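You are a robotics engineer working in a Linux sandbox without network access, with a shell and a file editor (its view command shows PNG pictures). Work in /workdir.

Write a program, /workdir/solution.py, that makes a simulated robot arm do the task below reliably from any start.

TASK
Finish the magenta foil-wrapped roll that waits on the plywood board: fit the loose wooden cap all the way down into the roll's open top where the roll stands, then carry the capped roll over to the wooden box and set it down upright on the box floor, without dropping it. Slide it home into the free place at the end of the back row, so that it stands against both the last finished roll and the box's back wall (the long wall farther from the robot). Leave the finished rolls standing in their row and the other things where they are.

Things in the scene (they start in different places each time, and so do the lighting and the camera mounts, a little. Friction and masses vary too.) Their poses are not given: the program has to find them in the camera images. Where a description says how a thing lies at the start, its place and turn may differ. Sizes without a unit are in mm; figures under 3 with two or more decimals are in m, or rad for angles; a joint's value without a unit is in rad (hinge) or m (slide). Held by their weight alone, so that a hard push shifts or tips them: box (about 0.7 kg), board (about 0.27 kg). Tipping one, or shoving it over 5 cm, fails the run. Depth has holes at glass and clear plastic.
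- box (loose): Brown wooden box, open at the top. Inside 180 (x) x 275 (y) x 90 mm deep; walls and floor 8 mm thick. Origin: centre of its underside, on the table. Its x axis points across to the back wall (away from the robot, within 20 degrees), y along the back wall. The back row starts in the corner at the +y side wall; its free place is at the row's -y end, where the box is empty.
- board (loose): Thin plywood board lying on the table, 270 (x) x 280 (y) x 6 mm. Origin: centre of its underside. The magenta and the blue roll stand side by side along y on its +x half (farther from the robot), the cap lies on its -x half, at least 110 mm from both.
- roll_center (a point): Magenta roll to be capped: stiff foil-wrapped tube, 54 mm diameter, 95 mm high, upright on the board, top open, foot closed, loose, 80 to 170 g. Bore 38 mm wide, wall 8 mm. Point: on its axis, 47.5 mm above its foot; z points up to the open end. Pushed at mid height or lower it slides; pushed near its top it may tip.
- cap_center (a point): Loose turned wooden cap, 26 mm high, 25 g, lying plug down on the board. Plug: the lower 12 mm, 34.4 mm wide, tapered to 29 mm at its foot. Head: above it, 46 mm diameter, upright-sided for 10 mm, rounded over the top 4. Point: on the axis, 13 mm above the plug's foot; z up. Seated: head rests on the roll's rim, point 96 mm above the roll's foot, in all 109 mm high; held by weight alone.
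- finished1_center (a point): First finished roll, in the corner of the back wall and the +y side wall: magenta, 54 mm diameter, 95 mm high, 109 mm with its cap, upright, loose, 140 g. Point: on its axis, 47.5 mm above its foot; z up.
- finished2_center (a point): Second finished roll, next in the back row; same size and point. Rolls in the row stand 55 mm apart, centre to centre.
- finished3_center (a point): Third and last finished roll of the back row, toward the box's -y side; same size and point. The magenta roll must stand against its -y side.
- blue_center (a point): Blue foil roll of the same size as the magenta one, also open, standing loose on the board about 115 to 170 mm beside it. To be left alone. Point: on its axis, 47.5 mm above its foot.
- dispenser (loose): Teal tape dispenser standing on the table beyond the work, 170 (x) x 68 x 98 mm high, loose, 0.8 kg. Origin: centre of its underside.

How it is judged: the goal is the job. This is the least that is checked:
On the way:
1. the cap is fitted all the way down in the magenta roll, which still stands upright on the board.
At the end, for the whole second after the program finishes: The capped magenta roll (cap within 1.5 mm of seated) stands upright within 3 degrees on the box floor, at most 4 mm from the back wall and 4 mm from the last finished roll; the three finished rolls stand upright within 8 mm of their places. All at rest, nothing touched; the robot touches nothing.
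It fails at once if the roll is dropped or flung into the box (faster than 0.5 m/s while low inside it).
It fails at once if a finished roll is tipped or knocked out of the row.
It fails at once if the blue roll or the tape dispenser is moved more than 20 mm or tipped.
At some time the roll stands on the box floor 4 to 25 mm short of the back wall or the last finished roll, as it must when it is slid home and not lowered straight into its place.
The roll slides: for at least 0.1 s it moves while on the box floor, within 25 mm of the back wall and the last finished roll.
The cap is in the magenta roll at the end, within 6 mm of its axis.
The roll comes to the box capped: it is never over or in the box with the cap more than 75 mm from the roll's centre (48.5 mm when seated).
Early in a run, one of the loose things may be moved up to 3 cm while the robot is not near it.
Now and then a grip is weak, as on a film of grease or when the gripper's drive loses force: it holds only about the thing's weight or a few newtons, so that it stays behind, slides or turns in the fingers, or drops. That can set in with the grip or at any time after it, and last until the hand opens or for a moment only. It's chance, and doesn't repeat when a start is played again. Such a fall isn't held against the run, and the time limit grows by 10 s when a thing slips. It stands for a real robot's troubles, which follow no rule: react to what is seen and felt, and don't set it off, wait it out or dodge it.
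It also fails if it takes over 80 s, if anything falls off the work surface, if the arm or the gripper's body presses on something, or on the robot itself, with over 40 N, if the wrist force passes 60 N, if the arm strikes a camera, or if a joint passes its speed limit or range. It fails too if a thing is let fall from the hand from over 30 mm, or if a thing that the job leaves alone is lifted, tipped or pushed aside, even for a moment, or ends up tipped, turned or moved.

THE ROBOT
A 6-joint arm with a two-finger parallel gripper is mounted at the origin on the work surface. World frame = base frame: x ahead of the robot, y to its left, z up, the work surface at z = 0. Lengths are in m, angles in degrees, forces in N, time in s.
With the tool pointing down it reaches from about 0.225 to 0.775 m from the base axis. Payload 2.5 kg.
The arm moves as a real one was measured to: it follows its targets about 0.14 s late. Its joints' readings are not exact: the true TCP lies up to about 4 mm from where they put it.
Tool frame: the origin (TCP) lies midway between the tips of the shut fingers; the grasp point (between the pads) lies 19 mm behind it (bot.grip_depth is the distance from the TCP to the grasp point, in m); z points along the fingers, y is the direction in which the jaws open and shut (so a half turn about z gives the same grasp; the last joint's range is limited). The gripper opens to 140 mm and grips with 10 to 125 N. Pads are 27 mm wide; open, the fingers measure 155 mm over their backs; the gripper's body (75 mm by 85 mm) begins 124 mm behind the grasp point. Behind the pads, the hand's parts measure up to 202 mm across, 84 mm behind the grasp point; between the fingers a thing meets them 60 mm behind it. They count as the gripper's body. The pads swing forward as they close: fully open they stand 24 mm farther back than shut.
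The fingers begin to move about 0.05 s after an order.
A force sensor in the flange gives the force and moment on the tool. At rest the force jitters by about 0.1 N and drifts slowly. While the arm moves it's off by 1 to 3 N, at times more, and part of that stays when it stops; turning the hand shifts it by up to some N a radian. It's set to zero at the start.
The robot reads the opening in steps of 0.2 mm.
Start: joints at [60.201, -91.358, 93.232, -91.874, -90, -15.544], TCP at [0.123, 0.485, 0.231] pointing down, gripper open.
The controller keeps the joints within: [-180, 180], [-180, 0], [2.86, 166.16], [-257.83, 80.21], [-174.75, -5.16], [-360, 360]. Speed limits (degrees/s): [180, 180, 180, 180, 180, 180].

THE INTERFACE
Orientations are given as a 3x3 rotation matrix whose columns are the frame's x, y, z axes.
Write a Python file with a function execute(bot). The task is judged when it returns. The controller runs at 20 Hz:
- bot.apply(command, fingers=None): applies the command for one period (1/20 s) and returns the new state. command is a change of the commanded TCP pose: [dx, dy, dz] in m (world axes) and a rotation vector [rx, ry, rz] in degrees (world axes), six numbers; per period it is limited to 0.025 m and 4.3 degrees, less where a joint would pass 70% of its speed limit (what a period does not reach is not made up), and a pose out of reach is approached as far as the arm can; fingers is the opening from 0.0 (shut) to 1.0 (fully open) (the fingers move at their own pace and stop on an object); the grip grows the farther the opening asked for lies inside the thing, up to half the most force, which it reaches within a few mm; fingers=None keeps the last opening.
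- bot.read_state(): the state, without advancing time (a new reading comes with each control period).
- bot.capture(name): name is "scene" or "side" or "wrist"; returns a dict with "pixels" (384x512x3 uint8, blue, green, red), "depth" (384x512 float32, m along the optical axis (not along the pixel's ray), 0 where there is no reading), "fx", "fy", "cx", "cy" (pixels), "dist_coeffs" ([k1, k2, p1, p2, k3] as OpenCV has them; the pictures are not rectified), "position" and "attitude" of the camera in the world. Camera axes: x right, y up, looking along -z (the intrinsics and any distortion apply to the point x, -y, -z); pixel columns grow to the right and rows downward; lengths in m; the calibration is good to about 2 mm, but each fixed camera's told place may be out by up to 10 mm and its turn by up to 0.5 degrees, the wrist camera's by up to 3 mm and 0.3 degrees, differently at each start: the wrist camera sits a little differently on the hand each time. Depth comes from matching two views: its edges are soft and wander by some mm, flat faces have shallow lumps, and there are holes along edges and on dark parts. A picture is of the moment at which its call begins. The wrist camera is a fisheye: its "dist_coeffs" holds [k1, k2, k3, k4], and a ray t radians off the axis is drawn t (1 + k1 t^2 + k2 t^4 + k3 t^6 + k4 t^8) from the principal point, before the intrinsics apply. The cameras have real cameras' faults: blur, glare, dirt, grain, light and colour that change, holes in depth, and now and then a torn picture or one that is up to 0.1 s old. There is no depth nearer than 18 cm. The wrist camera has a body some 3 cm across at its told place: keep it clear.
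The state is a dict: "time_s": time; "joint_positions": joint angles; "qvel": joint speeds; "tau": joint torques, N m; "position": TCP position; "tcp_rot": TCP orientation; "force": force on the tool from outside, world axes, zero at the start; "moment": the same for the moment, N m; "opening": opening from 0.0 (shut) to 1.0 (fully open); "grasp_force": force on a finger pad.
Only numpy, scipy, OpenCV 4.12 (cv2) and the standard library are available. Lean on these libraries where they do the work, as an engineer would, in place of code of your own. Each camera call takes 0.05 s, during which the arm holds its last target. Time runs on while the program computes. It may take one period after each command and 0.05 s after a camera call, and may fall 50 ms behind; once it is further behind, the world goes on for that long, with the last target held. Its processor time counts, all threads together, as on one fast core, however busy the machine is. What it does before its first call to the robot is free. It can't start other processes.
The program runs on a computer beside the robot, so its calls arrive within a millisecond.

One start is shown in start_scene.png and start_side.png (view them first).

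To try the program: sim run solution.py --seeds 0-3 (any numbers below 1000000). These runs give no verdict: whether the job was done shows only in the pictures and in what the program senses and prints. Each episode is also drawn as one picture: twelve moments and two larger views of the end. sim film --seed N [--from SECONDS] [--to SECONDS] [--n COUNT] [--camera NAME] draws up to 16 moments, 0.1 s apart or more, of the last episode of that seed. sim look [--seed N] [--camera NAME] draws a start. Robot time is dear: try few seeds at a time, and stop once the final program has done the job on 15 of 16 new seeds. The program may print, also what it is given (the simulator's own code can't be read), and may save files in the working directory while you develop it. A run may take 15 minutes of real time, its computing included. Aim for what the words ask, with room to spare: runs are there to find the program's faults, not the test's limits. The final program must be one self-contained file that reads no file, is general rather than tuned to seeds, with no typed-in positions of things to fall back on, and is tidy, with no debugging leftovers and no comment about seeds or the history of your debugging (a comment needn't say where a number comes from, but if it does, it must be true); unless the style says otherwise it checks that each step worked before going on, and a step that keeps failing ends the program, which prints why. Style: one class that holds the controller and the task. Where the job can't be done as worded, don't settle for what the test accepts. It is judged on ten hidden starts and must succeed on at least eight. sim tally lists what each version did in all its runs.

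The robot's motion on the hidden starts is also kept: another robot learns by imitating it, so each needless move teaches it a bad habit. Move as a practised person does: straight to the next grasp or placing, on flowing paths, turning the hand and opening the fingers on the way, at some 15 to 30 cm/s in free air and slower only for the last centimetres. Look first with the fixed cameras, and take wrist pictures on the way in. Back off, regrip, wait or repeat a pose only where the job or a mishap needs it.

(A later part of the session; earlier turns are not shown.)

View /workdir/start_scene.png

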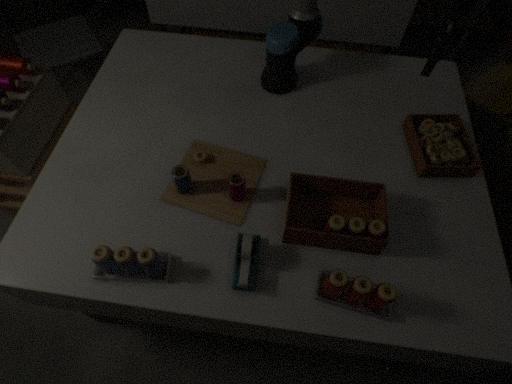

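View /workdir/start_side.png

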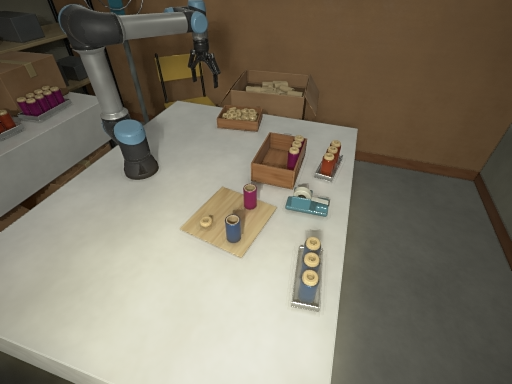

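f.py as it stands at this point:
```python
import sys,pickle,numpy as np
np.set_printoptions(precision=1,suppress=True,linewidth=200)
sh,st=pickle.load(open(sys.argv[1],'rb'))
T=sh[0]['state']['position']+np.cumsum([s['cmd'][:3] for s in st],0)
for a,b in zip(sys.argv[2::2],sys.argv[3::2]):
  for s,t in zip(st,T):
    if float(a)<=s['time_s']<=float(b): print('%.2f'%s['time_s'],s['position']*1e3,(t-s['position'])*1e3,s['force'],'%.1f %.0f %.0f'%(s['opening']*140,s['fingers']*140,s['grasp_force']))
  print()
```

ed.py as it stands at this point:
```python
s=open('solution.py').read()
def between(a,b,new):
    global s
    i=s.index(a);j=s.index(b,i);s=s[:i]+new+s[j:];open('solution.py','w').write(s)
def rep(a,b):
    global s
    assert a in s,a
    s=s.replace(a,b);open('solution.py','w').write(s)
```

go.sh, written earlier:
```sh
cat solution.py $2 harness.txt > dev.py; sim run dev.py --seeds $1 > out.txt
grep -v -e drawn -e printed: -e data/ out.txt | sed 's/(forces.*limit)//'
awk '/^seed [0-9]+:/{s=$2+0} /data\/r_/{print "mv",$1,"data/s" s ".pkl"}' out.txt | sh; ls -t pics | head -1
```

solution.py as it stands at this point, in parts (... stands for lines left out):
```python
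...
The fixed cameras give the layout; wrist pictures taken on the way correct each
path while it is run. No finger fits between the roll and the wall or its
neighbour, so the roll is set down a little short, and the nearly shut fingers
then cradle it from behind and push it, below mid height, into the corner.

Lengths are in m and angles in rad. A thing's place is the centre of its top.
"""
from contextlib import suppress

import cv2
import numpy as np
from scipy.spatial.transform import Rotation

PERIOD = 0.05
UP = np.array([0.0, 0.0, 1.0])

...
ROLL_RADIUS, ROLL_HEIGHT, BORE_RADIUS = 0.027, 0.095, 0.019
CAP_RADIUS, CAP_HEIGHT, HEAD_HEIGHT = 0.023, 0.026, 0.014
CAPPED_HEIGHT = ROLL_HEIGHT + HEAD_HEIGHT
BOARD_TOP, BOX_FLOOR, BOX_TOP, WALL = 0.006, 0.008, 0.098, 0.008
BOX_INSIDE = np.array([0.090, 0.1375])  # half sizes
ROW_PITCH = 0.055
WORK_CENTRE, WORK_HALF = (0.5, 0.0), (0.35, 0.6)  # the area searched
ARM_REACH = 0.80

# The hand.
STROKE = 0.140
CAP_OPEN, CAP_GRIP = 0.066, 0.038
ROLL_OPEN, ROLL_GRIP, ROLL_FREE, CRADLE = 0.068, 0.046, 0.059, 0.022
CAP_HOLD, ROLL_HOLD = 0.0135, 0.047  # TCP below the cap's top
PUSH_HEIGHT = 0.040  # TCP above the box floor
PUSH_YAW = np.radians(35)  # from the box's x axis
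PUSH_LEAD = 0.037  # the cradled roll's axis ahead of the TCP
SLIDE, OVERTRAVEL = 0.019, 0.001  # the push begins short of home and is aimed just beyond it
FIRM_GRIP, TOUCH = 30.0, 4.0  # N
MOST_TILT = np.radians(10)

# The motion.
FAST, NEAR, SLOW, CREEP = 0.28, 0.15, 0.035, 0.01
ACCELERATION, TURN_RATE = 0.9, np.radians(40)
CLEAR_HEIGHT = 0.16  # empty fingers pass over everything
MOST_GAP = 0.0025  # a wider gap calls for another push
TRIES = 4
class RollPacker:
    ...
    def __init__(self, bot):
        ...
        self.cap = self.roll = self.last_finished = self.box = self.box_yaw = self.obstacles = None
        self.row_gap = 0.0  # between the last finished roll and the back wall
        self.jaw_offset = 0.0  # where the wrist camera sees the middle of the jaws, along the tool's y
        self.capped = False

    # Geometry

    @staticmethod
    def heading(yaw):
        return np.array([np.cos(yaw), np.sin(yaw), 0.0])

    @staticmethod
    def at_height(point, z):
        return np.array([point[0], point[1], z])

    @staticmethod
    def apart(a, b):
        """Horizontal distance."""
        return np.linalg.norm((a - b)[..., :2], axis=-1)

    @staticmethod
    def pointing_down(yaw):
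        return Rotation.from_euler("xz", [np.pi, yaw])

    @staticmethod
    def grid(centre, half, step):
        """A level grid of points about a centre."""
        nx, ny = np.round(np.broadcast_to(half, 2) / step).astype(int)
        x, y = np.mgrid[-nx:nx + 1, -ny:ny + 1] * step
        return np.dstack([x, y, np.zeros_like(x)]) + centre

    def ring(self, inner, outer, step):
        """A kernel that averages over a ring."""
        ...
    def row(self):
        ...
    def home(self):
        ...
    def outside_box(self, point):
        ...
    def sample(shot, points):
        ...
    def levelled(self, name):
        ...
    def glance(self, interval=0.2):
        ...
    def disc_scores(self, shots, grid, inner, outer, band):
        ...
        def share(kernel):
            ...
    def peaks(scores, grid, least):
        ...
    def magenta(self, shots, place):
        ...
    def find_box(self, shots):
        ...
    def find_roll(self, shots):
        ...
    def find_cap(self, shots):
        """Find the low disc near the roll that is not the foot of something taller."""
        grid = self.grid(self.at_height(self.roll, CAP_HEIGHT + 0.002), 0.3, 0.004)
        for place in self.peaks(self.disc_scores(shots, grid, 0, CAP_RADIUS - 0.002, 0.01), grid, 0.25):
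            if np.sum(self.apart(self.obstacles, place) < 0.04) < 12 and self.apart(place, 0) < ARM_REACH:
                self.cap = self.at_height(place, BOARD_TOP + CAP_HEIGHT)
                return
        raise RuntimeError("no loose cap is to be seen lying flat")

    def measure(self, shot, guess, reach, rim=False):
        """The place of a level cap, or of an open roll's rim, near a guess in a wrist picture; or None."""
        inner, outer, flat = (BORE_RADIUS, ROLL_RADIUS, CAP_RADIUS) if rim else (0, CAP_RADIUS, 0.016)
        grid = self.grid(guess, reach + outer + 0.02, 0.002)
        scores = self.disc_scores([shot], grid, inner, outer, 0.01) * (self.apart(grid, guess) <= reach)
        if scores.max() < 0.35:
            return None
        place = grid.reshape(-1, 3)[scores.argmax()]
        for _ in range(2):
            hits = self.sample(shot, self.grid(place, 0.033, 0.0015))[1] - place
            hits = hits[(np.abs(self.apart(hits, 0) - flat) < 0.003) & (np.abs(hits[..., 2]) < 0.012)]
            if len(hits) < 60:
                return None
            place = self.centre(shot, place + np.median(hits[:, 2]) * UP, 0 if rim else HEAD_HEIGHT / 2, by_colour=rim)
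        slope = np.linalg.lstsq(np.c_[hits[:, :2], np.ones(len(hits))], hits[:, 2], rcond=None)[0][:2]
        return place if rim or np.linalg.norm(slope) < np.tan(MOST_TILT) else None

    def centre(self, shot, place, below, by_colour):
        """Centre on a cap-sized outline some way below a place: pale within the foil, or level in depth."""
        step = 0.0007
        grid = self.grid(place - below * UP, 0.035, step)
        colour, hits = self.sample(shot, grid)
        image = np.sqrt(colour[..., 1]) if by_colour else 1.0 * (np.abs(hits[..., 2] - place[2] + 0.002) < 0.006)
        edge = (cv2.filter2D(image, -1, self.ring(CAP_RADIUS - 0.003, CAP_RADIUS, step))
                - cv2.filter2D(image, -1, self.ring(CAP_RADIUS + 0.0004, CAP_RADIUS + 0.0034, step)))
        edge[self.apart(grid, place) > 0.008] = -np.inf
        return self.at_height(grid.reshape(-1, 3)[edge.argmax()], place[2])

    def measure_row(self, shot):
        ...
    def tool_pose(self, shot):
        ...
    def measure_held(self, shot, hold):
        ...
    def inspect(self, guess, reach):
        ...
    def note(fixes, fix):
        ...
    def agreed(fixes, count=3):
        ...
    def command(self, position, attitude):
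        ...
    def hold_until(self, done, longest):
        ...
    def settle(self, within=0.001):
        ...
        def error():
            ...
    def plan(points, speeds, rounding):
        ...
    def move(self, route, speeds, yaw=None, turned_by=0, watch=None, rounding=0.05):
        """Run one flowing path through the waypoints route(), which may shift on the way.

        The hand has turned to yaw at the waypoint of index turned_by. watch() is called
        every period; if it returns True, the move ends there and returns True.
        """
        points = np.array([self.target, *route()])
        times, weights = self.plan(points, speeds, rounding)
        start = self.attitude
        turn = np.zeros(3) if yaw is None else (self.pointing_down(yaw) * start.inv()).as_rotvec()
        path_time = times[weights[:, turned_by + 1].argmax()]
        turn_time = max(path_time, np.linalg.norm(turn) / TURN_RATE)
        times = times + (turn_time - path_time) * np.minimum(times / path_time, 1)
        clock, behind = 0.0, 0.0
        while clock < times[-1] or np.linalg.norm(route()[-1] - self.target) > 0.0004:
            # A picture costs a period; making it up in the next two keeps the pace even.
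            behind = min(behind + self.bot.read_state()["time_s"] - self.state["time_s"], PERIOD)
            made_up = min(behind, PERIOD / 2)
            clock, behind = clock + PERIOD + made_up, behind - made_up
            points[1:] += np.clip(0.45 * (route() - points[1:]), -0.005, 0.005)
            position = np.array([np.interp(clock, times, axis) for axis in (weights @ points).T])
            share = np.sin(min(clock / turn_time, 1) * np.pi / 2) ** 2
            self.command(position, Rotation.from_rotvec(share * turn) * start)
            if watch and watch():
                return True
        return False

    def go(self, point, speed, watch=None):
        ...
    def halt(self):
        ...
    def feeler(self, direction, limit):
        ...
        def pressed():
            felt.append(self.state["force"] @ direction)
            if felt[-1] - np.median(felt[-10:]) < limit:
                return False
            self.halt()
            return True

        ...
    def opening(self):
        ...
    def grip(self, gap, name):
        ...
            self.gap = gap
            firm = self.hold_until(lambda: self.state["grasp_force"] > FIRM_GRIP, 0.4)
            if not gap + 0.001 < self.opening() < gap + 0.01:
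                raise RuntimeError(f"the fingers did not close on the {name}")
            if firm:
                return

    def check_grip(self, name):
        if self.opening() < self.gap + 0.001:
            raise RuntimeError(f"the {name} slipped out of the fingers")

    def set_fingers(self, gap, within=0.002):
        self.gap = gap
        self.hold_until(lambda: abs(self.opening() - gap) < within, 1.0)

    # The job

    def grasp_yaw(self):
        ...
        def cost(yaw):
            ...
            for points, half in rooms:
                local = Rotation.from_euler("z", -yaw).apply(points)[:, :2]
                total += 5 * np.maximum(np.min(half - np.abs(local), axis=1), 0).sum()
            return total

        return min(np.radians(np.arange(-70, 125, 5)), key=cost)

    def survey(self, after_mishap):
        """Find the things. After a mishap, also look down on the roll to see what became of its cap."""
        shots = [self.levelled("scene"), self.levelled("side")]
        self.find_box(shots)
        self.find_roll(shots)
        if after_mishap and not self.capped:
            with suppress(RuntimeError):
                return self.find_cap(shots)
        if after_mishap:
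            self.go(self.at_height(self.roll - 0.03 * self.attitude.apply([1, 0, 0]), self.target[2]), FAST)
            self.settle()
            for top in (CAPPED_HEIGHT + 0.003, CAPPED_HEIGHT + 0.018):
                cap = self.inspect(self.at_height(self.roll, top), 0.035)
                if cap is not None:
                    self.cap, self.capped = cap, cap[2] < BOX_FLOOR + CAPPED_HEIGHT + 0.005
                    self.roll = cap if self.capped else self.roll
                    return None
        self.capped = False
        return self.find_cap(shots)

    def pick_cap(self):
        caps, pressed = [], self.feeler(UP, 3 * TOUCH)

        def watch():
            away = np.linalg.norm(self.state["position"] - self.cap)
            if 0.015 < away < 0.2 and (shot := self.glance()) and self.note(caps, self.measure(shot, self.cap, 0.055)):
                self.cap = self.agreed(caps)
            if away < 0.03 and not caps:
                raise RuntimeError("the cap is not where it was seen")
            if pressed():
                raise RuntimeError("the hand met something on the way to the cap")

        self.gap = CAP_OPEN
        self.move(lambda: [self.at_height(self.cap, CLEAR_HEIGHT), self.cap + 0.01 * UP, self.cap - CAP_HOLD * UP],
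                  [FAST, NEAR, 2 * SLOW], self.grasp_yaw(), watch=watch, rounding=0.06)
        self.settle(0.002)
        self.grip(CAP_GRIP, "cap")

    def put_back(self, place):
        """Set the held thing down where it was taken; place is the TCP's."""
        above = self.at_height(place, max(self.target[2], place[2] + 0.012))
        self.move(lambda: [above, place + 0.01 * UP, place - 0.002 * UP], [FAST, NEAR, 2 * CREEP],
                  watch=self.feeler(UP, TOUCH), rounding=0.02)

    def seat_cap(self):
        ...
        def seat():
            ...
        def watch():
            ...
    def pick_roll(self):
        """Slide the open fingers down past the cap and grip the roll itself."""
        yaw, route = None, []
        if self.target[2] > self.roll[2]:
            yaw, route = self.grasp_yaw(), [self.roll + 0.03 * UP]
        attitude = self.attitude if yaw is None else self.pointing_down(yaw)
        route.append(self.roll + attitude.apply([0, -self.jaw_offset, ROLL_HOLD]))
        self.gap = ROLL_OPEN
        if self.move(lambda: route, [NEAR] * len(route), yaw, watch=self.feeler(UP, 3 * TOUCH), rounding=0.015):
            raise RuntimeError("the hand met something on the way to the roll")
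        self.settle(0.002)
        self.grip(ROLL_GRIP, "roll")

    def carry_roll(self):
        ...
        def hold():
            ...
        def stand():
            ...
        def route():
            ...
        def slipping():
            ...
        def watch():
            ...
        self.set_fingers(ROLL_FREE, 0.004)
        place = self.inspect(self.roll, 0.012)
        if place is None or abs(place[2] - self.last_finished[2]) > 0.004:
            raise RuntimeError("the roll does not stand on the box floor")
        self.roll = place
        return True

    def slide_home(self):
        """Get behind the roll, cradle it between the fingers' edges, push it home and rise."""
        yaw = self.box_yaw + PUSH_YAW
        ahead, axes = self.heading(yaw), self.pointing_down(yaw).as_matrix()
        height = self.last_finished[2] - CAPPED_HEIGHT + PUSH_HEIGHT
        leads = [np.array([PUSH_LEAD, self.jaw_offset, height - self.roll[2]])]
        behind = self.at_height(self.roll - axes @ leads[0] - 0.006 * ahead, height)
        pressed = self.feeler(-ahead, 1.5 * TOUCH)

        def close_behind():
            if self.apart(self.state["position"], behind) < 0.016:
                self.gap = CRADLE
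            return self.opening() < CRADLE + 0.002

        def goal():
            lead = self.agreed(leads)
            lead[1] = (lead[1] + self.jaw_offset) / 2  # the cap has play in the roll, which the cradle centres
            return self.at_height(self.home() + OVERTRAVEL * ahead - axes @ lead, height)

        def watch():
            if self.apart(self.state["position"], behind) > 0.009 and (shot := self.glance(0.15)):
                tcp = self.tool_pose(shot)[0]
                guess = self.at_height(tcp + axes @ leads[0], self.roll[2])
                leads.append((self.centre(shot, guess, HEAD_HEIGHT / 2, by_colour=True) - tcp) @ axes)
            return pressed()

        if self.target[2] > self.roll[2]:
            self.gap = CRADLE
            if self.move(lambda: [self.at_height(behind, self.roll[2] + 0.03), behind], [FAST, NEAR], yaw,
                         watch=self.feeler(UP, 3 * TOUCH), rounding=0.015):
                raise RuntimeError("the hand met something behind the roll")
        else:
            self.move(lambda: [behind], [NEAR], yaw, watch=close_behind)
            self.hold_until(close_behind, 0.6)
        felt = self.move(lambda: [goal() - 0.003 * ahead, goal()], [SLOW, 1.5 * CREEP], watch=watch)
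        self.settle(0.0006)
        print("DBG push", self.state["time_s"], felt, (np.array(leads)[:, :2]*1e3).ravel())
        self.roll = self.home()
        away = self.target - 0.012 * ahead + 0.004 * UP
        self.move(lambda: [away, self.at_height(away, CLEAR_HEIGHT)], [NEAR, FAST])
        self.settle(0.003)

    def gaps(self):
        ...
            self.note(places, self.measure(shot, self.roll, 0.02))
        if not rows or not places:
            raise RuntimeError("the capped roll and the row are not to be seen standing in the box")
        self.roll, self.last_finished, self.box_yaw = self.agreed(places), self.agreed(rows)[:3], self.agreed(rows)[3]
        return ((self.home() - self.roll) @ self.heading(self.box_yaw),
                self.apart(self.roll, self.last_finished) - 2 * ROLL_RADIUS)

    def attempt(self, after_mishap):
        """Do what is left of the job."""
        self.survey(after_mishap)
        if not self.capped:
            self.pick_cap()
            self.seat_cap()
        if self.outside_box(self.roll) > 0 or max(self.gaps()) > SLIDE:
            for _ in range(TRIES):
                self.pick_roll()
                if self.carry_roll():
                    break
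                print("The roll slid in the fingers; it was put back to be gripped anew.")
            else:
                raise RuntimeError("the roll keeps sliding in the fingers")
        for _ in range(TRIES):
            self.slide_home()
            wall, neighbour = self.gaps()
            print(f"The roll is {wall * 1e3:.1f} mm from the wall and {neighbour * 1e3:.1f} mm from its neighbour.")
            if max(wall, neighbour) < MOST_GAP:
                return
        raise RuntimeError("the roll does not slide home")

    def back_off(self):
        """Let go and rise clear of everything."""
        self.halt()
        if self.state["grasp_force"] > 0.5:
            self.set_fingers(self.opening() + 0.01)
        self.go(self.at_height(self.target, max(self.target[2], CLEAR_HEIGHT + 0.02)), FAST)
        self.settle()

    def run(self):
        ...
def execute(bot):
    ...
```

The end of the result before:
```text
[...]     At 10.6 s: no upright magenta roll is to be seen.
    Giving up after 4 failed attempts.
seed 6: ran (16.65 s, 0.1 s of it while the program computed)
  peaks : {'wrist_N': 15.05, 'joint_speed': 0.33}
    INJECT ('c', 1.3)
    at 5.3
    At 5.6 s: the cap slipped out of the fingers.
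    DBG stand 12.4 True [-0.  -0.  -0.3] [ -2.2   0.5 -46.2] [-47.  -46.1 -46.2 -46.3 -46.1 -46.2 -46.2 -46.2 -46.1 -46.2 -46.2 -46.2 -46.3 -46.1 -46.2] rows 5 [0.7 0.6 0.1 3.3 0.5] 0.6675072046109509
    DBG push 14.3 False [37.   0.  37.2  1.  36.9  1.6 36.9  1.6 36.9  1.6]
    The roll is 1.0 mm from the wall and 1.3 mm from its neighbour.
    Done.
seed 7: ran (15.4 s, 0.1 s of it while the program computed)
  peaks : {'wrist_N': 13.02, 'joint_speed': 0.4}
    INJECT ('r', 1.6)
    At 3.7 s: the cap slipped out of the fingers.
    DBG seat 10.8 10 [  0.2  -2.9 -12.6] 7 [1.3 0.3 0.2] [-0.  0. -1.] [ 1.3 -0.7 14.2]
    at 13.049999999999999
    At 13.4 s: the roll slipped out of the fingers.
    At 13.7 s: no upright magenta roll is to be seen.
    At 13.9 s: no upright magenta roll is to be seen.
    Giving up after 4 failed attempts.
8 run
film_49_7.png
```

```bash
cd /workdir; python3 - <<'E'
import cv2,numpy as np
T=[cv2.imread(f'pics/film_49_{n}.png')[675:1125] for n in (1,2,4,5,7,3)]
cv2.imwrite('pics/t.png',cv2.resize(np.vstack([np.hstack(T[i:i+2]) for i in (0,2,4)]),None,fx=.8,fy=.8))
E
python3 f.py data/s3.pkl 7.9 8.7; python3 f.py data/s7.pkl 3.1 3.8; python3 f.py data/s2.pkl 4.7 5.3; ls -la data/s*
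```

View /workdir/pics/t.png

```text
7.90 [625.1 218.   72.6] [ 0.3  0.1 15.6] [-0.9 -2.3 -3.6] 51.2 46 63
7.95 [624.9 218.   76.8] [ 0.5  0.1 21.5] [-0.9 -1.8 -4.1] 51.2 46 63
8.05 [625.6 218.1  91. ] [-0.1 -0.  26.7] [ 0.2 -2.4 -2.6] 51.2 55 63
8.10 [625.2 218.   99.1] [ 0.3  0.  39.8] [-0.3 -2.1 -4.1] 54.8 55 0
8.15 [625.3 218.  111.9] [ 0.2  0.  25.8] [-0.2 -2.1 -0.7] 55.0 55 0
8.20 [626.2 218.2 124.4] [-0.7 -0.1  9.9] [-1.  -2.4  2.6] 55.0 46 0
8.25 [626.5 218.2 131. ] [-1.  -0.2 -2.3] [-0.5 -1.5  2. ] 46.9 46 0
8.30 [626.4 218.2 131.9] [ -0.9  -0.1 -10.9] [-0.5 -1.8  1.9] 46.0 46 0
8.35 [626.1 218.2 129. ] [ -0.6  -0.1 -15.5] [ 0.1 -2.   1.1] 46.0 46 0
8.40 [625.9 218.1 123.7] [ -0.5  -0.1 -17.7] [-0.6 -3.2  0.9] 46.0 46 0
8.45 [625.8 218.1 117.1] [ -0.3  -0.1 -18.7] [-0.6 -2.1  0. ] 46.0 46 0
8.50 [625.7 218.  110.2] [ -0.3   0.1 -18.4] [-0.7 -2.6  2.1] 46.0 46 0
8.55 [625.7 218.  103.1] [ -0.2   0.1 -16.8] [-0.3 -2.8  0.1] 46.0 46 0

3.10 [456.6 196.4  22.7] [ 0.1  0.  -1.3] [-0.4  0.2 -0.8] 66.0 66 0
3.15 [456.6 196.4  21.9] [ 0.1  0.  -0.6] [ 0.2  0.1 -0.5] 66.0 38 0
3.20 [456.6 196.4  21.6] [ 0.1  0.  -0.3] [-0.   0.5  0. ] 56.1 38 0
3.25 [456.7 196.4  21.5] [ 0.   0.  -0.1] [-2.2 -1.5 18.1] 43.9 38 19
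3.30 [457.1 196.5  21.9] [-0.4 -0.1 -0.6] [-3.2 -0.3 10.6] 41.1 38 61
3.35 [457.  196.5  21.9] [-0.3 -0.1  1.1] [-2.7 -0.3  9.7] 41.1 38 61
3.40 [456.9 196.4  22.1] [-0.2 -0.   3.8] [-0.  -0.  -0.6] 41.1 38 62
3.45 [456.6 196.4  23.1] [0.1 0.  8.4] [ 0.1  0.1 -0.8] 41.1 38 62
3.50 [456.4 196.4  25.6] [ 0.3  0.  13.7] [-0.3  0.1 -1.5] 43.9 38 21
3.55 [456.4 196.3  30.1] [ 0.3  0.1 19.4] [-0.7  0.8 -1.9] 45.3 38 4
3.60 [456.4 196.3  36.7] [ 0.3  0.1 25.1] [-0.8  1.  -1.9] 45.3 38 2
3.65 [456.5 196.4  45.5] [ 0.2  0.  30.3] [-0.3  0.4 -1.4] 41.3 38 0
3.70 [456.7 196.4  56.3] [ 0.   0.  33.4] [ 0.1 -0.4 -2. ] 38.1 38 0
3.75 [457.1 196.4  68.2] [-0.4 -0.1 -3.4] [-0.9 -0.1  4.3] 38.0 38 0
3.80 [458.4 196.7  73.3] [-1.8 -0.3 -6.3] [0.9 0.1 3.9] 38.0 38 0

4.70 [ 463.  -128.2   78.7] [-0.3  0.1 30.3] [-1.1 -1.6  0.2] 41.1 38 62
4.75 [ 462.7 -128.    88.7] [ 3.5 -2.1 34.5] [-2.4 -0.3 -2.6] 41.1 38 62
4.85 [ 465.4 -129.6  111.8] [ 7.  -4.3 21. ] [-1.7 -0.1  0.5] 41.1 46 62
4.90 [ 467.5 -130.8  119.9] [14.4 -8.8 18.9] [-3.7 -0.  -0.8] 45.8 46 1
5.00 [ 477.  -136.6  133.1] [ 18.7 -11.4   7.9] [-3.2 -0.  -0.7] 46.0 38 0
5.05 [ 483.  -140.2  136.7] [ 29.8 -18.3   4.3] [-5.2  0.8  0.1] 38.7 38 0
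5.10 [ 492.6 -146.   139.2] [-0.9  0.5 -1.3] [ 2.5 -3.5  0. ] 38.0 38 0
5.15 [ 496.9 -149.   139.6] [-5.2  3.4 -0.4] [ 0.9 -3.3  0.7] 38.0 38 0
5.20 [ 495.2 -147.9  138.9] [-3.4  2.3  3.5] [-1.9 -0.5 -1.4] 38.0 38 0
5.25 [ 493.4 -146.7  139.6] [-1.7  1.1  8.5] [-1.9 -0.5 -1.1] 38.0 38 0
5.30 [ 492.5 -146.   142.2] [-0.7  0.4 13.8] [-2.1 -0.3 -1.8] 38.0 38 0

-rw-r--r-- 1 agent agent 64919922 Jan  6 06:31 data/s0.pkl
-rw-r--r-- 1 agent agent 67108864 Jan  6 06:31 data/s1.pkl
-rw-r--r-- 1 agent agent 52486361 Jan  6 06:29 data/s10.pkl
-rw-r--r-- 1 agent agent 53852530 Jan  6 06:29 data/s11.pkl
-rw-r--r-- 1 agent agent 66284179 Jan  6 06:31 data/s2.pkl
-rw-r--r-- 1 agent agent 27641942 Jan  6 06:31 data/s3.pkl
-rw-r--r-- 1 agent agent 67108864 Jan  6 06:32 data/s4.pkl
-rw-r--r-- 1 agent agent 52447520 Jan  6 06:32 data/s5.pkl
-rw-r--r-- 1 agent agent 56636076 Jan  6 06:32 data/s6.pkl
-rw-r--r-- 1 agent agent 66255667 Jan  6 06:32 data/s7.pkl
-rw-r--r-- 1 agent agent 56619212 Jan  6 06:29 data/s8.pkl
-rw-r--r-- 1 agent agent 59377470 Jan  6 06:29 data/s9.pkl
```

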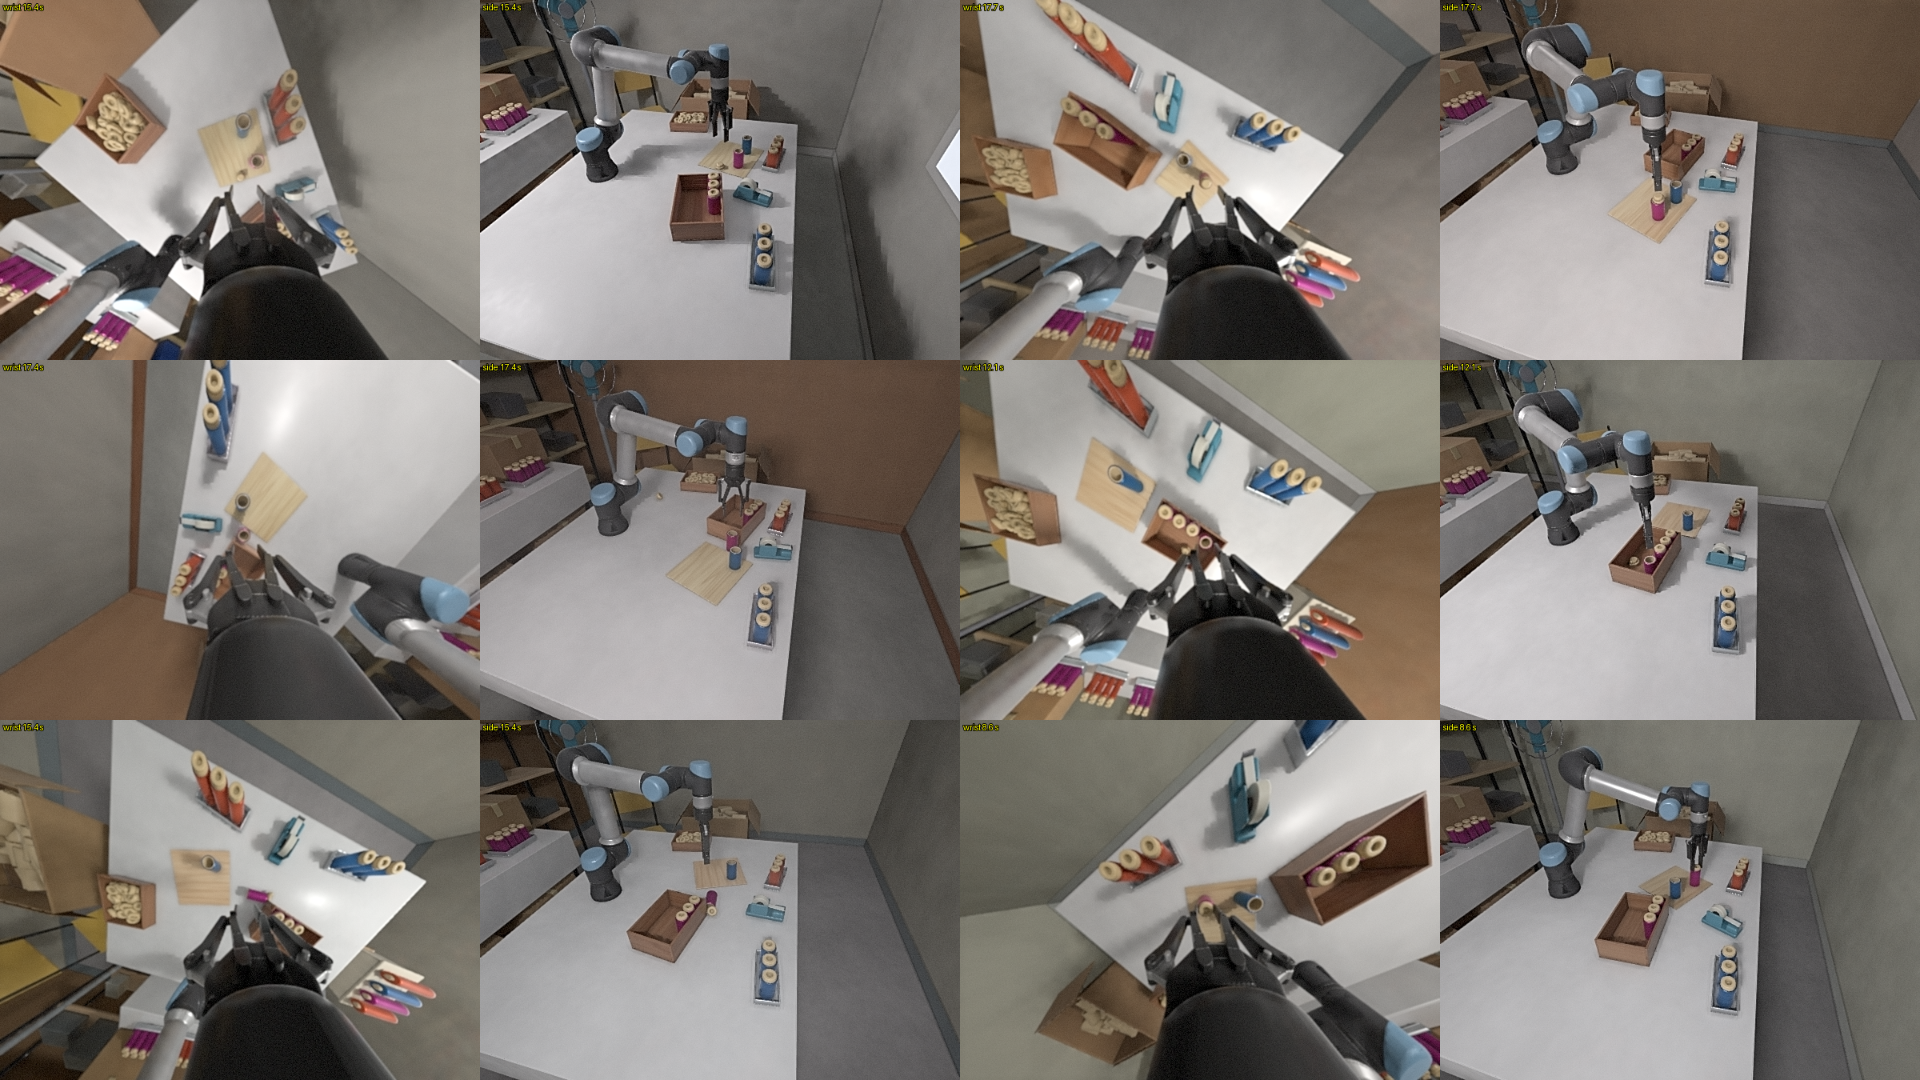

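```bash
cd /workdir; python3 - <<'E'
from ed import *
rep("0.068, 0.046, 0.059, 0.022","0.070, 0.048, 0.061, 0.022")
rep("PUSH_LEAD = 0.037 ","PUSH_LEAD = 0.038 ")
rep("FIRM_GRIP, TOUCH = 30.0, 4.0","FIRM_GRIP, TOUCH = 25.0, 4.0")
between("        for _ in range(2):\n            hits","    def centre(",'''        for _ in range(2):
            hits = self.sample(shot, self.grid(place, 0.033, 0.0015))[1]
            top = hits[(np.abs(self.apart(hits, place) - flat) < 0.003) & (np.abs(hits[..., 2] - place[2]) < 0.012)]
            if len(top) < 60:
                return None
            place = self.at_height(place, np.median(top[:, 2]))
            place = self.centre(shot, place, 0 if rim else HEAD_HEIGHT / 2, by_colour=rim)
        if rim:
            return place
        slope = np.linalg.lstsq(np.c_[top[:, :2], np.ones(len(top))], top[:, 2], rcond=None)[0][:2]
        plug_up = np.sum((self.apart(hits, place) < 0.013) & (hits[..., 2] > place[2] + 0.004)) > 80
        wide = np.sum((np.abs(self.apart(hits, place) - 0.019) < 0.002) & (np.abs(hits[..., 2] - place[2]) < 0.004)) > 50
        return place if wide and not plug_up and np.linalg.norm(slope) < np.tan(MOST_TILT) else None

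''')
rep("CAP_RADIUS - 0.002, 0.01), grid, 0.25)","CAP_RADIUS - 0.002, 0.01), grid, 0.35)")
between("    def check_grip","    def set_fingers",'''    def empty(self):
        return self.opening() < self.gap + 0.001

    def slipping(self, holds):
        """Whether the grip feels weak or the thing was seen to slide in it."""
        return self.state["grasp_force"] < FIRM_GRIP or holds[-1][2] - holds[0][2] > 0.005

''')
between("    def survey(","    def pick_cap",'''    def survey(self, after_mishap):
        """Find the things. After a mishap, also look down on the roll to see what became of its cap."""
        shots = [self.levelled("scene"), self.levelled("side")]
        self.find_box(shots)
        if self.capped:
            place = self.inspect(self.at_height(self.target, BOARD_TOP + CAPPED_HEIGHT - 0.002), 0.03)
            if place is not None and self.apart(self.row(), place).min() > 0.035:
                self.roll = place
                return
        self.find_roll(shots)
        if not self.capped and self.find_cap(shots):
            return
        if after_mishap:
            self.go(self.at_height(self.roll - self.attitude.apply([0.03, 0, 0]), self.target[2]), FAST)
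            self.settle(0.005)
            for top in (CAPPED_HEIGHT + 0.003, CAPPED_HEIGHT + 0.018):
                cap = self.inspect(self.at_height(self.roll, top), 0.03)
                if cap is not None:
                    self.cap, self.capped = cap, cap[2] < BOX_FLOOR + CAPPED_HEIGHT + 0.005
                    self.roll = cap if self.capped else self.roll
                    return
        self.capped = False
        if not self.find_cap(shots):
            raise RuntimeError("no cap is to be seen lying plug down")

''')
rep('''not the foot of something taller."""''','''not the foot of something taller; False if there is none."""''')
rep('''                return
        raise RuntimeError("no loose cap is to be seen lying flat")
''','''                return True
        return False
''')
rep('''"the cap is not where it was seen"''','''"the cap does not lie plug down where it was seen"''')
rep('''        caps, pressed = [], self.feeler(UP, 3 * TOUCH)
''','''        """Swing over the cap, unless the hand is already there, and grip its head."""
        over = self.apart(self.target, self.cap) < 0.008 and self.target[2] < CLEAR_HEIGHT
        caps, pressed = [self.cap] if over else [], self.feeler(UP, 3 * TOUCH)

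        def descent():
            return [self.at_height(self.cap, min(self.cap[2] + 0.01, start[2])), self.cap - CAP_HOLD * UP]
''')
rep("        over = self.apart(self.target, self.cap) < 0.008 and self.target[2] < CLEAR_HEIGHT\n","        start = self.target\n        over = self.apart(start, self.cap) < 0.008 and start[2] < CLEAR_HEIGHT\n")
between("        self.move(lambda: [self.at_height(self.cap, CLEAR","        self.settle(0.002)",'''        if over:
            self.move(descent, [NEAR, 2 * SLOW], watch=watch)
        else:
            self.move(lambda: [self.at_height(self.cap, CLEAR_HEIGHT), *descent()], [FAST, NEAR, 2 * SLOW],
                      self.grasp_yaw(), watch=watch, rounding=0.06)
''')
between("    def put_back","    def slide_home",'''    def put_back(self, top, hold, gap):
        """Return the held thing to where its top was and let go. Returns its place."""
        place = top - self.attitude.apply(hold)
        start, pressed = self.target, self.feeler(UP, TOUCH)
        route = [self.at_height(place, start[2]), self.at_height(place, min(start[2], place[2] + 0.01)), place]
        self.move(lambda: route, [FAST, NEAR, SLOW], rounding=0.02,
                  watch=lambda: self.empty() or self.state["position"][2] < place[2] + 0.02 and pressed())
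        self.settle()
        self.set_fingers(gap)
        found = self.inspect(top, 0.025)
        if found is None:
            raise RuntimeError("what slipped does not stand where it was taken")
        return found

    def seat_cap(self):
        """Lower the cap into the roll and let go. False if it slipped on lifting and is to be taken anew."""
        origin = self.target
        holds, rims = [self.attitude.inv().apply(self.cap - origin)], []
        lift = self.at_height(origin, self.roll[2] + 0.04)
        pressed = self.feeler(UP, TOUCH)
        if self.apart(origin, self.roll) < ROLL_RADIUS:
            self.go(lift, NEAR)
            lift = lift - self.attitude.apply([0.06, 0, 0])  # uncovers the rim for the camera

        def hold():
            return self.at_height(self.agreed(holds), holds[-1][2])

        def seat():
            return self.roll + HEAD_HEIGHT * UP - self.attitude.apply(hold())

        def turn_back():
            return self.slipping(holds) and self.apart(self.target, origin) < 0.03

        def watch():
            if turn_back():
                return True
            if self.empty():
                raise RuntimeError("the cap slipped out of the fingers")
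            tcp = self.state["position"]
            if self.apart(self.target, seat()) < 0.005 and self.target[2] < seat()[2] + 0.025:
                return not rims or pressed()
            if tcp[2] > 0.055 and (shot := self.glance(0.15)):
                self.note(holds, self.measure_held(shot, hold()))
                if self.apart(tcp, self.roll) > 0.02 and self.note(rims, self.measure(shot, self.roll, 0.05, rim=True)):
                    self.roll = self.agreed(rims)
            return False

        self.move(lambda: [lift, self.at_height(seat(), lift[2]), *(seat() + np.outer([0.015, 0.001, -0.001], UP))],
                  [FAST, FAST, NEAR, SLOW, CREEP], watch=watch, rounding=0.04)
        if turn_back():
            self.cap = self.put_back(self.cap, hold(), CAP_OPEN)
            return False
        if not rims:
            self.go(self.at_height(self.target, lift[2]), NEAR)
            self.put_back(self.cap, hold(), CAP_OPEN)
            raise RuntimeError("the roll's open top is not where it was seen")
        self.settle()
        self.jaw_offset = self.agreed(holds, 5)[1]
        self.set_fingers(ROLL_OPEN, 0.012)
        cap = self.inspect(self.roll + HEAD_HEIGHT * UP, 0.012)
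        print("DBG seat", self.state["time_s"], len(holds), hold()*1e3, len(rims), (self.target-seat())*1e3, None if cap is None else (cap-self.roll)*1e3)
        if cap is None or abs(cap[2] - self.roll[2] - HEAD_HEIGHT) > 0.002:
            raise RuntimeError("the cap is not seated")
        self.roll, self.capped = cap, True
        return True

    def pick_roll(self):
        """Slide the open fingers down past the cap and grip the roll itself."""
        yaw, route = None, []
        if self.apart(self.target, self.roll) > 0.008:
            yaw, route = self.grasp_yaw(), [self.roll + 0.03 * UP]
        attitude = self.attitude if yaw is None else self.pointing_down(yaw)
        route.append(self.roll + attitude.apply([0, -self.jaw_offset, ROLL_HOLD]))
        self.gap = ROLL_OPEN
        if self.move(lambda: route, [NEAR] * len(route), yaw, watch=self.feeler(UP, 3 * TOUCH), rounding=0.015):
            raise RuntimeError("the hand met something on the way to the roll")
        self.settle(0.002)
        self.grip(ROLL_GRIP, "roll")

    def carry_roll(self):
        """Set the roll down just short of home. False if it slipped on lifting and is to be taken anew."""
        origin, yaw = self.target, self.box_yaw + PUSH_YAW
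        holds, rows = [np.array([0, self.jaw_offset, -ROLL_HOLD])], []
        pressed = self.feeler(UP, TOUCH)

        def hold():
            return self.at_height(self.agreed(holds), holds[-1][2])

        def stand():
            return self.home() - SLIDE * self.heading(yaw) - self.pointing_down(yaw).apply(hold())

        def route():
            height = CAPPED_HEIGHT + max(origin[2] + 0.025, stand()[2] + 0.012)
            return [self.at_height(origin, height), self.at_height(stand(), height),
                    *(stand() + np.outer([0.012, 0.003, -0.004], UP))]

        def turn_back():
            return self.slipping(holds) and self.apart(self.target, origin) < min(0.06, self.apart(self.target, stand()))

        def watch():
            near = self.apart(self.state["position"], stand()) < 0.1
            landing = self.apart(self.target, stand()) < 0.005
            left = self.state["position"][2] - stand()[2]
            if turn_back() or landing and left < ROLL_HEIGHT + 0.015 and not rows:
                return True
            if self.empty():
                raise RuntimeError("the roll slipped out of the fingers")
            if landing and left < 0.03:
                return pressed()
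            if shot := self.glance(0.2 if near or self.state["grasp_force"] < 2 * FIRM_GRIP else 0.3):
                self.note(holds, self.measure_held(shot, hold()))
                if near and self.note(rows, self.measure_row(shot)):
                    self.last_finished, (self.box_yaw, self.row_gap) = np.split(self.agreed(rows), [3])
            return False

        self.move(route, [FAST, FAST, NEAR, SLOW, CREEP], yaw, turned_by=1, watch=watch)
        print("DBG stand", self.state["time_s"], (self.target-stand())*1e3, hold()*1e3, "rows", len(rows), round(self.row_gap*1e3,1))
        if turn_back():
            self.roll = self.put_back(self.roll, hold(), ROLL_OPEN)
            return False
        if not rows:
            self.go(route()[1], NEAR)
            self.put_back(self.roll, hold(), ROLL_OPEN)
            raise RuntimeError("the finished rolls are not where they were seen")
        self.set_fingers(ROLL_FREE, 0.004)
        place = self.inspect(self.at_height(self.target + self.attitude.apply(hold()), self.last_finished[2]), 0.012)
        if place is None or abs(place[2] - self.last_finished[2]) > 0.004:
            raise RuntimeError("the roll does not stand on the box floor")
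        self.roll = place
        return True

''')
between("    def attempt(","        for _ in range(TRIES):\n            self.slide_home",'''    @staticmethod
    def transfer(pick, place, name):
        for _ in range(TRIES):
            pick()
            if place():
                return
            print(f"The grip on the {name} gave way on lifting; gripping it anew.")
        raise RuntimeError(f"the {name} keeps slipping")

    def attempt(self, after_mishap):
        """Do what is left of the job."""
        self.survey(after_mishap)
        if not self.capped:
            self.transfer(self.pick_cap, self.seat_cap, "cap")
        if self.outside_box(self.roll) > 0 or max(self.gaps()) > SLIDE + 0.004:
            self.transfer(self.pick_roll, self.carry_roll, "roll")
''')
rep('''clear of everything."""
        self.halt()
''','''clear of everything."""
''')
rep("from contextlib import suppress\n\n","")
E
python3 - <<'E'
s=open('/workdir/harness.txt').read()
s=s.replace("        _pk.dump((r.shots,","""        S=r.states;G=(CAP_GRIP/STROKE,ROLL_GRIP/STROKE)
        w=['%.2f:%.0fN,z%.0f'%(s['time_s'],s['grasp_force'],s['position'][2]*1e3) for i,s in enumerate(S) if i>4 and all(q['fingers'] in G for q in S[i-4:i+1]) and s['grasp_force']<50]
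        if w: print('WEAK',len(w),*w[:8],'..',*w[8::6])
        _pk.dump((r.shots[:3]+r.shots[3:][-42:],""")
open('/workdir/harness.txt','w').write(s)
E
sed -i "s/^_PLAN=.*/_PLAN={1118809:('c',.1),1137361:('r',.15),1127050:('r',3.1),1136836:('c',.3)}/" inject.txt; sh go.sh 0,2,3,5 inject.txt; sh go.sh 12-23
```

```text
seed 0: stopped at 5.35 s: the force at the wrist passed 60 N (5.35 s, 0.07 s of it while the program computed)
  peaks : {'wrist_N': 61.33, 'joint_speed': 0.29}
    INJECT ('c', 0.1)
    at 4.9167
seed 2: ran (17.66 s, 0.06 s of it while the program computed)
  peaks : {'wrist_N': 13.8, 'joint_speed': 0.27}
    INJECT ('c', 0.3)
    at 4.5083
    The grip on the cap gave way on lifting; gripping it anew.
    DBG seat 9.4583 7 [ -0.4  -0.3 -12.5] 5 [ 0. -0.  0.] [-0.1  0.  14.2]
    DBG stand 13.4083 [-0.1 -0.  -0.3] [  0.   -1.  -46.1] rows 6 0.7
    DBG push 15.3083 False [38.  -0.9 36.4 -0.7 36.4 -0.7 36.4 -0.7 36.4 -0.7]
    The roll is 0.2 mm from the wall and -0.1 mm from its neighbour.
    Done.
    WEAK 3 4.96:0N,z74 5.01:0N,z73 5.06:0N,z72 ..
seed 3: ran (19.35 s, 0.05 s of it while the program computed)
  peaks : {'wrist_N': 50.98, 'joint_speed': 0.34}
    INJECT ('r', 0.15)
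    DBG seat 6.75 7 [ -0.1  -1.8 -12.9] 6 [-0.  -0.   0.4] [-0.1 -1.3 14.7]
    at 7.6000000000000005
    DBG stand 7.75 [ 97.4 464.3  40. ] [ -0.3  -1.5 -46.4] rows 0 0.0
    The grip on the roll gave way on lifting; gripping it anew.
    DBG stand 14.8 [-0.6  0.3  0.7] [  4.1   1.  -49. ] rows 3 1.6
    DBG push 16.95 False [38.  -1.8 39.5 -1.4 39.1 -0.9 39.2  0.1 39.2  0.1]
    The roll is 1.4 mm from the wall and 0.7 mm from its neighbour.
    Done.
    WEAK 6 8.10:22N,z101 8.15:23N,z101 8.20:24N,z101 8.25:24N,z101 8.30:24N,z101 8.35:24N,z101 ..
seed 5: stopped at 9.92 s: the force at the wrist passed 60 N (9.92 s, 0.06 s of it while the program computed)
  peaks : {'wrist_N': 60.73, 'joint_speed': 0.29}
    INJECT ('r', 3.1)
    DBG seat 5.7083 7 [ -0.    0.1 -12.6] 5 [ 0.1 -0.   0.2] [ 0.6  0.  14.3]
    at 9.5083
    DBG stand 9.9083 [ 0.9 -0.5 10.9] [ -0.9  -0.3 -46.2] rows 4 0.6
4 run
film_53_5.png
seed 12: ran (15.42 s, 0.12 s of it while the program computed)
  peaks : {'wrist_N': 11.86, 'joint_speed': 0.36}
    DBG seat 6.3 8 [ -0.3  -1.9 -12.9] 6 [0.  0.  0.2] [ 0.6 -0.7 14.3]
    DBG stand 11.05 [-0.   0.1  0.3] [ -0.5  -1.5 -46.4] rows 5 1.3
    DBG push 13.0 False [38.  -1.9 39.3 -1.3 39.  -0.7 39.  -0.7 39.  -0.7]
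    The roll is -0.6 mm from the wall and 0.5 mm from its neighbour.
    Done.
seed 13: ran (32.99 s, 0.14 s of it while the program computed)
  peaks : {'wrist_N': 11.07, 'joint_speed': 0.34}
    DBG seat 6.1 9 [ -0.4  -0.1 -12. ] 6 [-0.  0. -1.] [ 0.6 -0.7 13.8]
    DBG stand 9.55 [-0.  -0.  85.3] [ -0.8   0.1 -46.2] rows 0 0.0
    At 13.6 s: the finished rolls are not where they were seen.
    DBG stand 18.45 [-0.  -0.  85.7] [ -2.1   0.1 -45.5] rows 0 0.0
    At 22.4 s: the finished rolls are not where they were seen.
    DBG stand 28.65 [ 0.1  0.  -0.5] [ -1.6   0.5 -45.4] rows 3 0.2
    DBG push 30.55 False [38.  -0.1 37.7  0.5 37.7  0.5 37.7  0.5 37.7  0.5]
    The roll is 0.2 mm from the wall and 1.3 mm from its neighbour.
    Done.
seed 14: ran (14.89 s, 0.14 s of it while the program computed)
  peaks : {'wrist_N': 11.78, 'joint_speed': 0.32}
    DBG seat 5.7583 7 [  0.2  -0.8 -13.2] 5 [-0.  -0.   0.5] [ 0.6 -0.1 14.5]
    DBG stand 10.6083 [0.  0.1 0.3] [ -0.7  -0.8 -46.4] rows 4 1.3
    DBG push 12.4583 False [38.  -0.8 37.   0.1 37.   0.1 37.   0.1 37.   0.1]
    The roll is -1.2 mm from the wall and 0.3 mm from its neighbour.
    Done.
seed 15: ran (15.34 s, 0.14 s of it while the program computed)
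  peaks : {'wrist_N': 10.64, 'joint_speed': 0.33}
    DBG seat 6.8583 8 [  0.   -3.8 -12.9] 6 [ 0.  -0.   0.8] [-0.1  0.  14.9]
    DBG stand 11.0083 [-0.1  0.   0.2] [  0.3  -4.1 -46.5] rows 5 0.7
    DBG push 12.9083 False [38.  -3.8 38.7 -3.5 38.7 -3.5 38.7 -3.5 38.7 -3.5]
    The roll is -0.4 mm from the wall and -0.2 mm from its neighbour.
    Done.
seed 16: ran (16.16 s, 0.06 s of it while the program computed)
  peaks : {'wrist_N': 13.71, 'joint_speed': 0.4}
    DBG seat 6.5583 8 [  0.2  -1.6 -12.9] 6 [0.  0.  0.1] [-0.1 -0.7 14.3]
    DBG stand 11.9083 [0.1 0.1 0.6] [ -0.5  -1.7 -46.3] rows 3 1.3
    DBG push 13.8083 False [38.  -1.7 36.1 -1.2 36.1 -1.2 36.1 -1.2 36.1 -1.2]
    The roll is 0.1 mm from the wall and 0.7 mm from its neighbour.
    Done.
seed 17: ran (15.43 s, 0.13 s of it while the program computed)
  peaks : {'wrist_N': 9.59, 'joint_speed': 0.3}
    DBG seat 7.025 7 [ -0.1  -1.4 -12.7] 5 [ 0.  -0.   0.3] [ 0.6 -0.1 14.5]
    DBG stand 11.125 [-0.1 -0.   0. ] [ -0.5  -1.4 -46.3] rows 5 0.5
    DBG push 13.025 False [38.  -0.9 40.2 -0.4 40.2 -0.4 40.8 -0.1 40.2 -0.4]
    The roll is 0.1 mm from the wall and 0.0 mm from its neighbour.
    Done.
seed 18: ran (15.81 s, 0.06 s of it while the program computed)
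  peaks : {'wrist_N': 10.79, 'joint_speed': 0.32}
    DBG seat 6.6583 8 [  0.1  -0.7 -13. ] 5 [ 0.  0. -1.] [ 0.6  0.1 14.1]
    DBG stand 11.5083 [ 0.1 -0.   0.2] [ -0.1  -0.2 -46.4] rows 4 1.2
    DBG push 13.4583 False [38.  -0.7 36.7 -1.2 36.4 -0.6 36.4 -0.6 36.4 -0.6]
    The roll is 0.3 mm from the wall and 0.8 mm from its neighbour.
    Done.
seed 19: ran (16.22 s, 0.12 s of it while the program computed)
  peaks : {'wrist_N': 11.75, 'joint_speed': 0.39}
    DBG seat 6.9 9 [ -0.5  -3.3 -13. ] 7 [-0.  -0.   0.2] [-0.1 -0.7 14.2]
    DBG stand 11.9 [0.1 0.1 0.3] [ -0.6  -2.6 -46.2] rows 4 1.8
    DBG push 13.8 False [38.  -3.3 39.3 -2.8 38.8 -1.5 38.8 -1.5 38.8 -1.5]
    The roll is -0.4 mm from the wall and 0.4 mm from its neighbour.
    Done.
seed 20: ran (14.8 s, 0.1 s of it while the program computed)
  peaks : {'wrist_N': 12.46, 'joint_speed': 0.3}
    DBG seat 5.6 7 [  0.   -1.5 -12.6] 5 [0.2 0.1 0.3] [ 1.3  0.  14.4]
    DBG stand 10.55 [0.  0.1 0.1] [ -0.9  -1.3 -46. ] rows 4 1.3
    DBG push 12.4 False [38.  -1.5 39.1 -0.7 39.1 -0.7 39.1 -0.7 39.1 -0.7]
    The roll is 0.3 mm from the wall and -0.4 mm from its neighbour.
    Done.
seed 21: ran (16.85 s, 0.05 s of it while the program computed)
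  peaks : {'wrist_N': 10.59, 'joint_speed': 0.29}
    The grip on the cap gave way on lifting; gripping it anew.
    DBG seat 8.5 7 [ -0.2  -0.9 -13. ] 5 [ 0.1 -0.1  0.3] [-0.1 -0.6 14.3]
    DBG stand 12.65 [-0.1 -0.  -0.1] [ -0.8  -1.3 -46.2] rows 5 0.7
    DBG push 14.5 False [38.  -1.3 40.2 -1.2 40.2 -1.2 40.2 -1.2 40.2 -1.2]
    The roll is 0.7 mm from the wall and 0.7 mm from its neighbour.
    Done.
    WEAK 14 5.20:49N,z26 5.25:9N,z30 5.30:4N,z36 5.35:4N,z42 5.40:4N,z45 5.45:4N,z44 5.50:4N,z40 5.55:4N,z36 .. 5.60:4N,z32
seed 22: ran (14.71 s, 0.06 s of it while the program computed)
  peaks : {'wrist_N': 15.86, 'joint_speed': 0.36}
    DBG seat 6.2083 9 [ -0.1  -0.5 -13.5] 6 [ 0.  -0.2  2.6] [-0.1 -0.7 14.7]
    DBG stand 10.4083 [ 0.1 -0.   0.6] [ -0.3  -0.  -46.8] rows 4 1.5
    DBG push 12.3083 False [38.  -0.5 38.  -0.5 38.  -0.5 38.  -0.5 38.  -0.5]
    The roll is -0.5 mm from the wall and 0.7 mm from its neighbour.
    Done.
seed 23: ran (14.15 s, 0.05 s of it while the program computed)
  peaks : {'wrist_N': 12.69, 'joint_speed': 0.24}
    DBG seat 6.15 7 [ -0.2  -1.1 -12.8] 4 [ 0.1 -0.1  0.2] [-0.1 -0.7 14.2]
    DBG stand 9.95 [0.  0.  0.2] [  0.1  -1.  -43.2] rows 5 0.0
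    DBG push 11.8 False [38.  -1.2 38.4 -0.3 38.4 -0.3 38.4 -0.3 38.4 -0.3]
    The roll is -1.0 mm from the wall and 0.4 mm from its neighbour.
    Done.
    WEAK 1 8.40:10N,z206 ..
12 run
film_65_23.png
```

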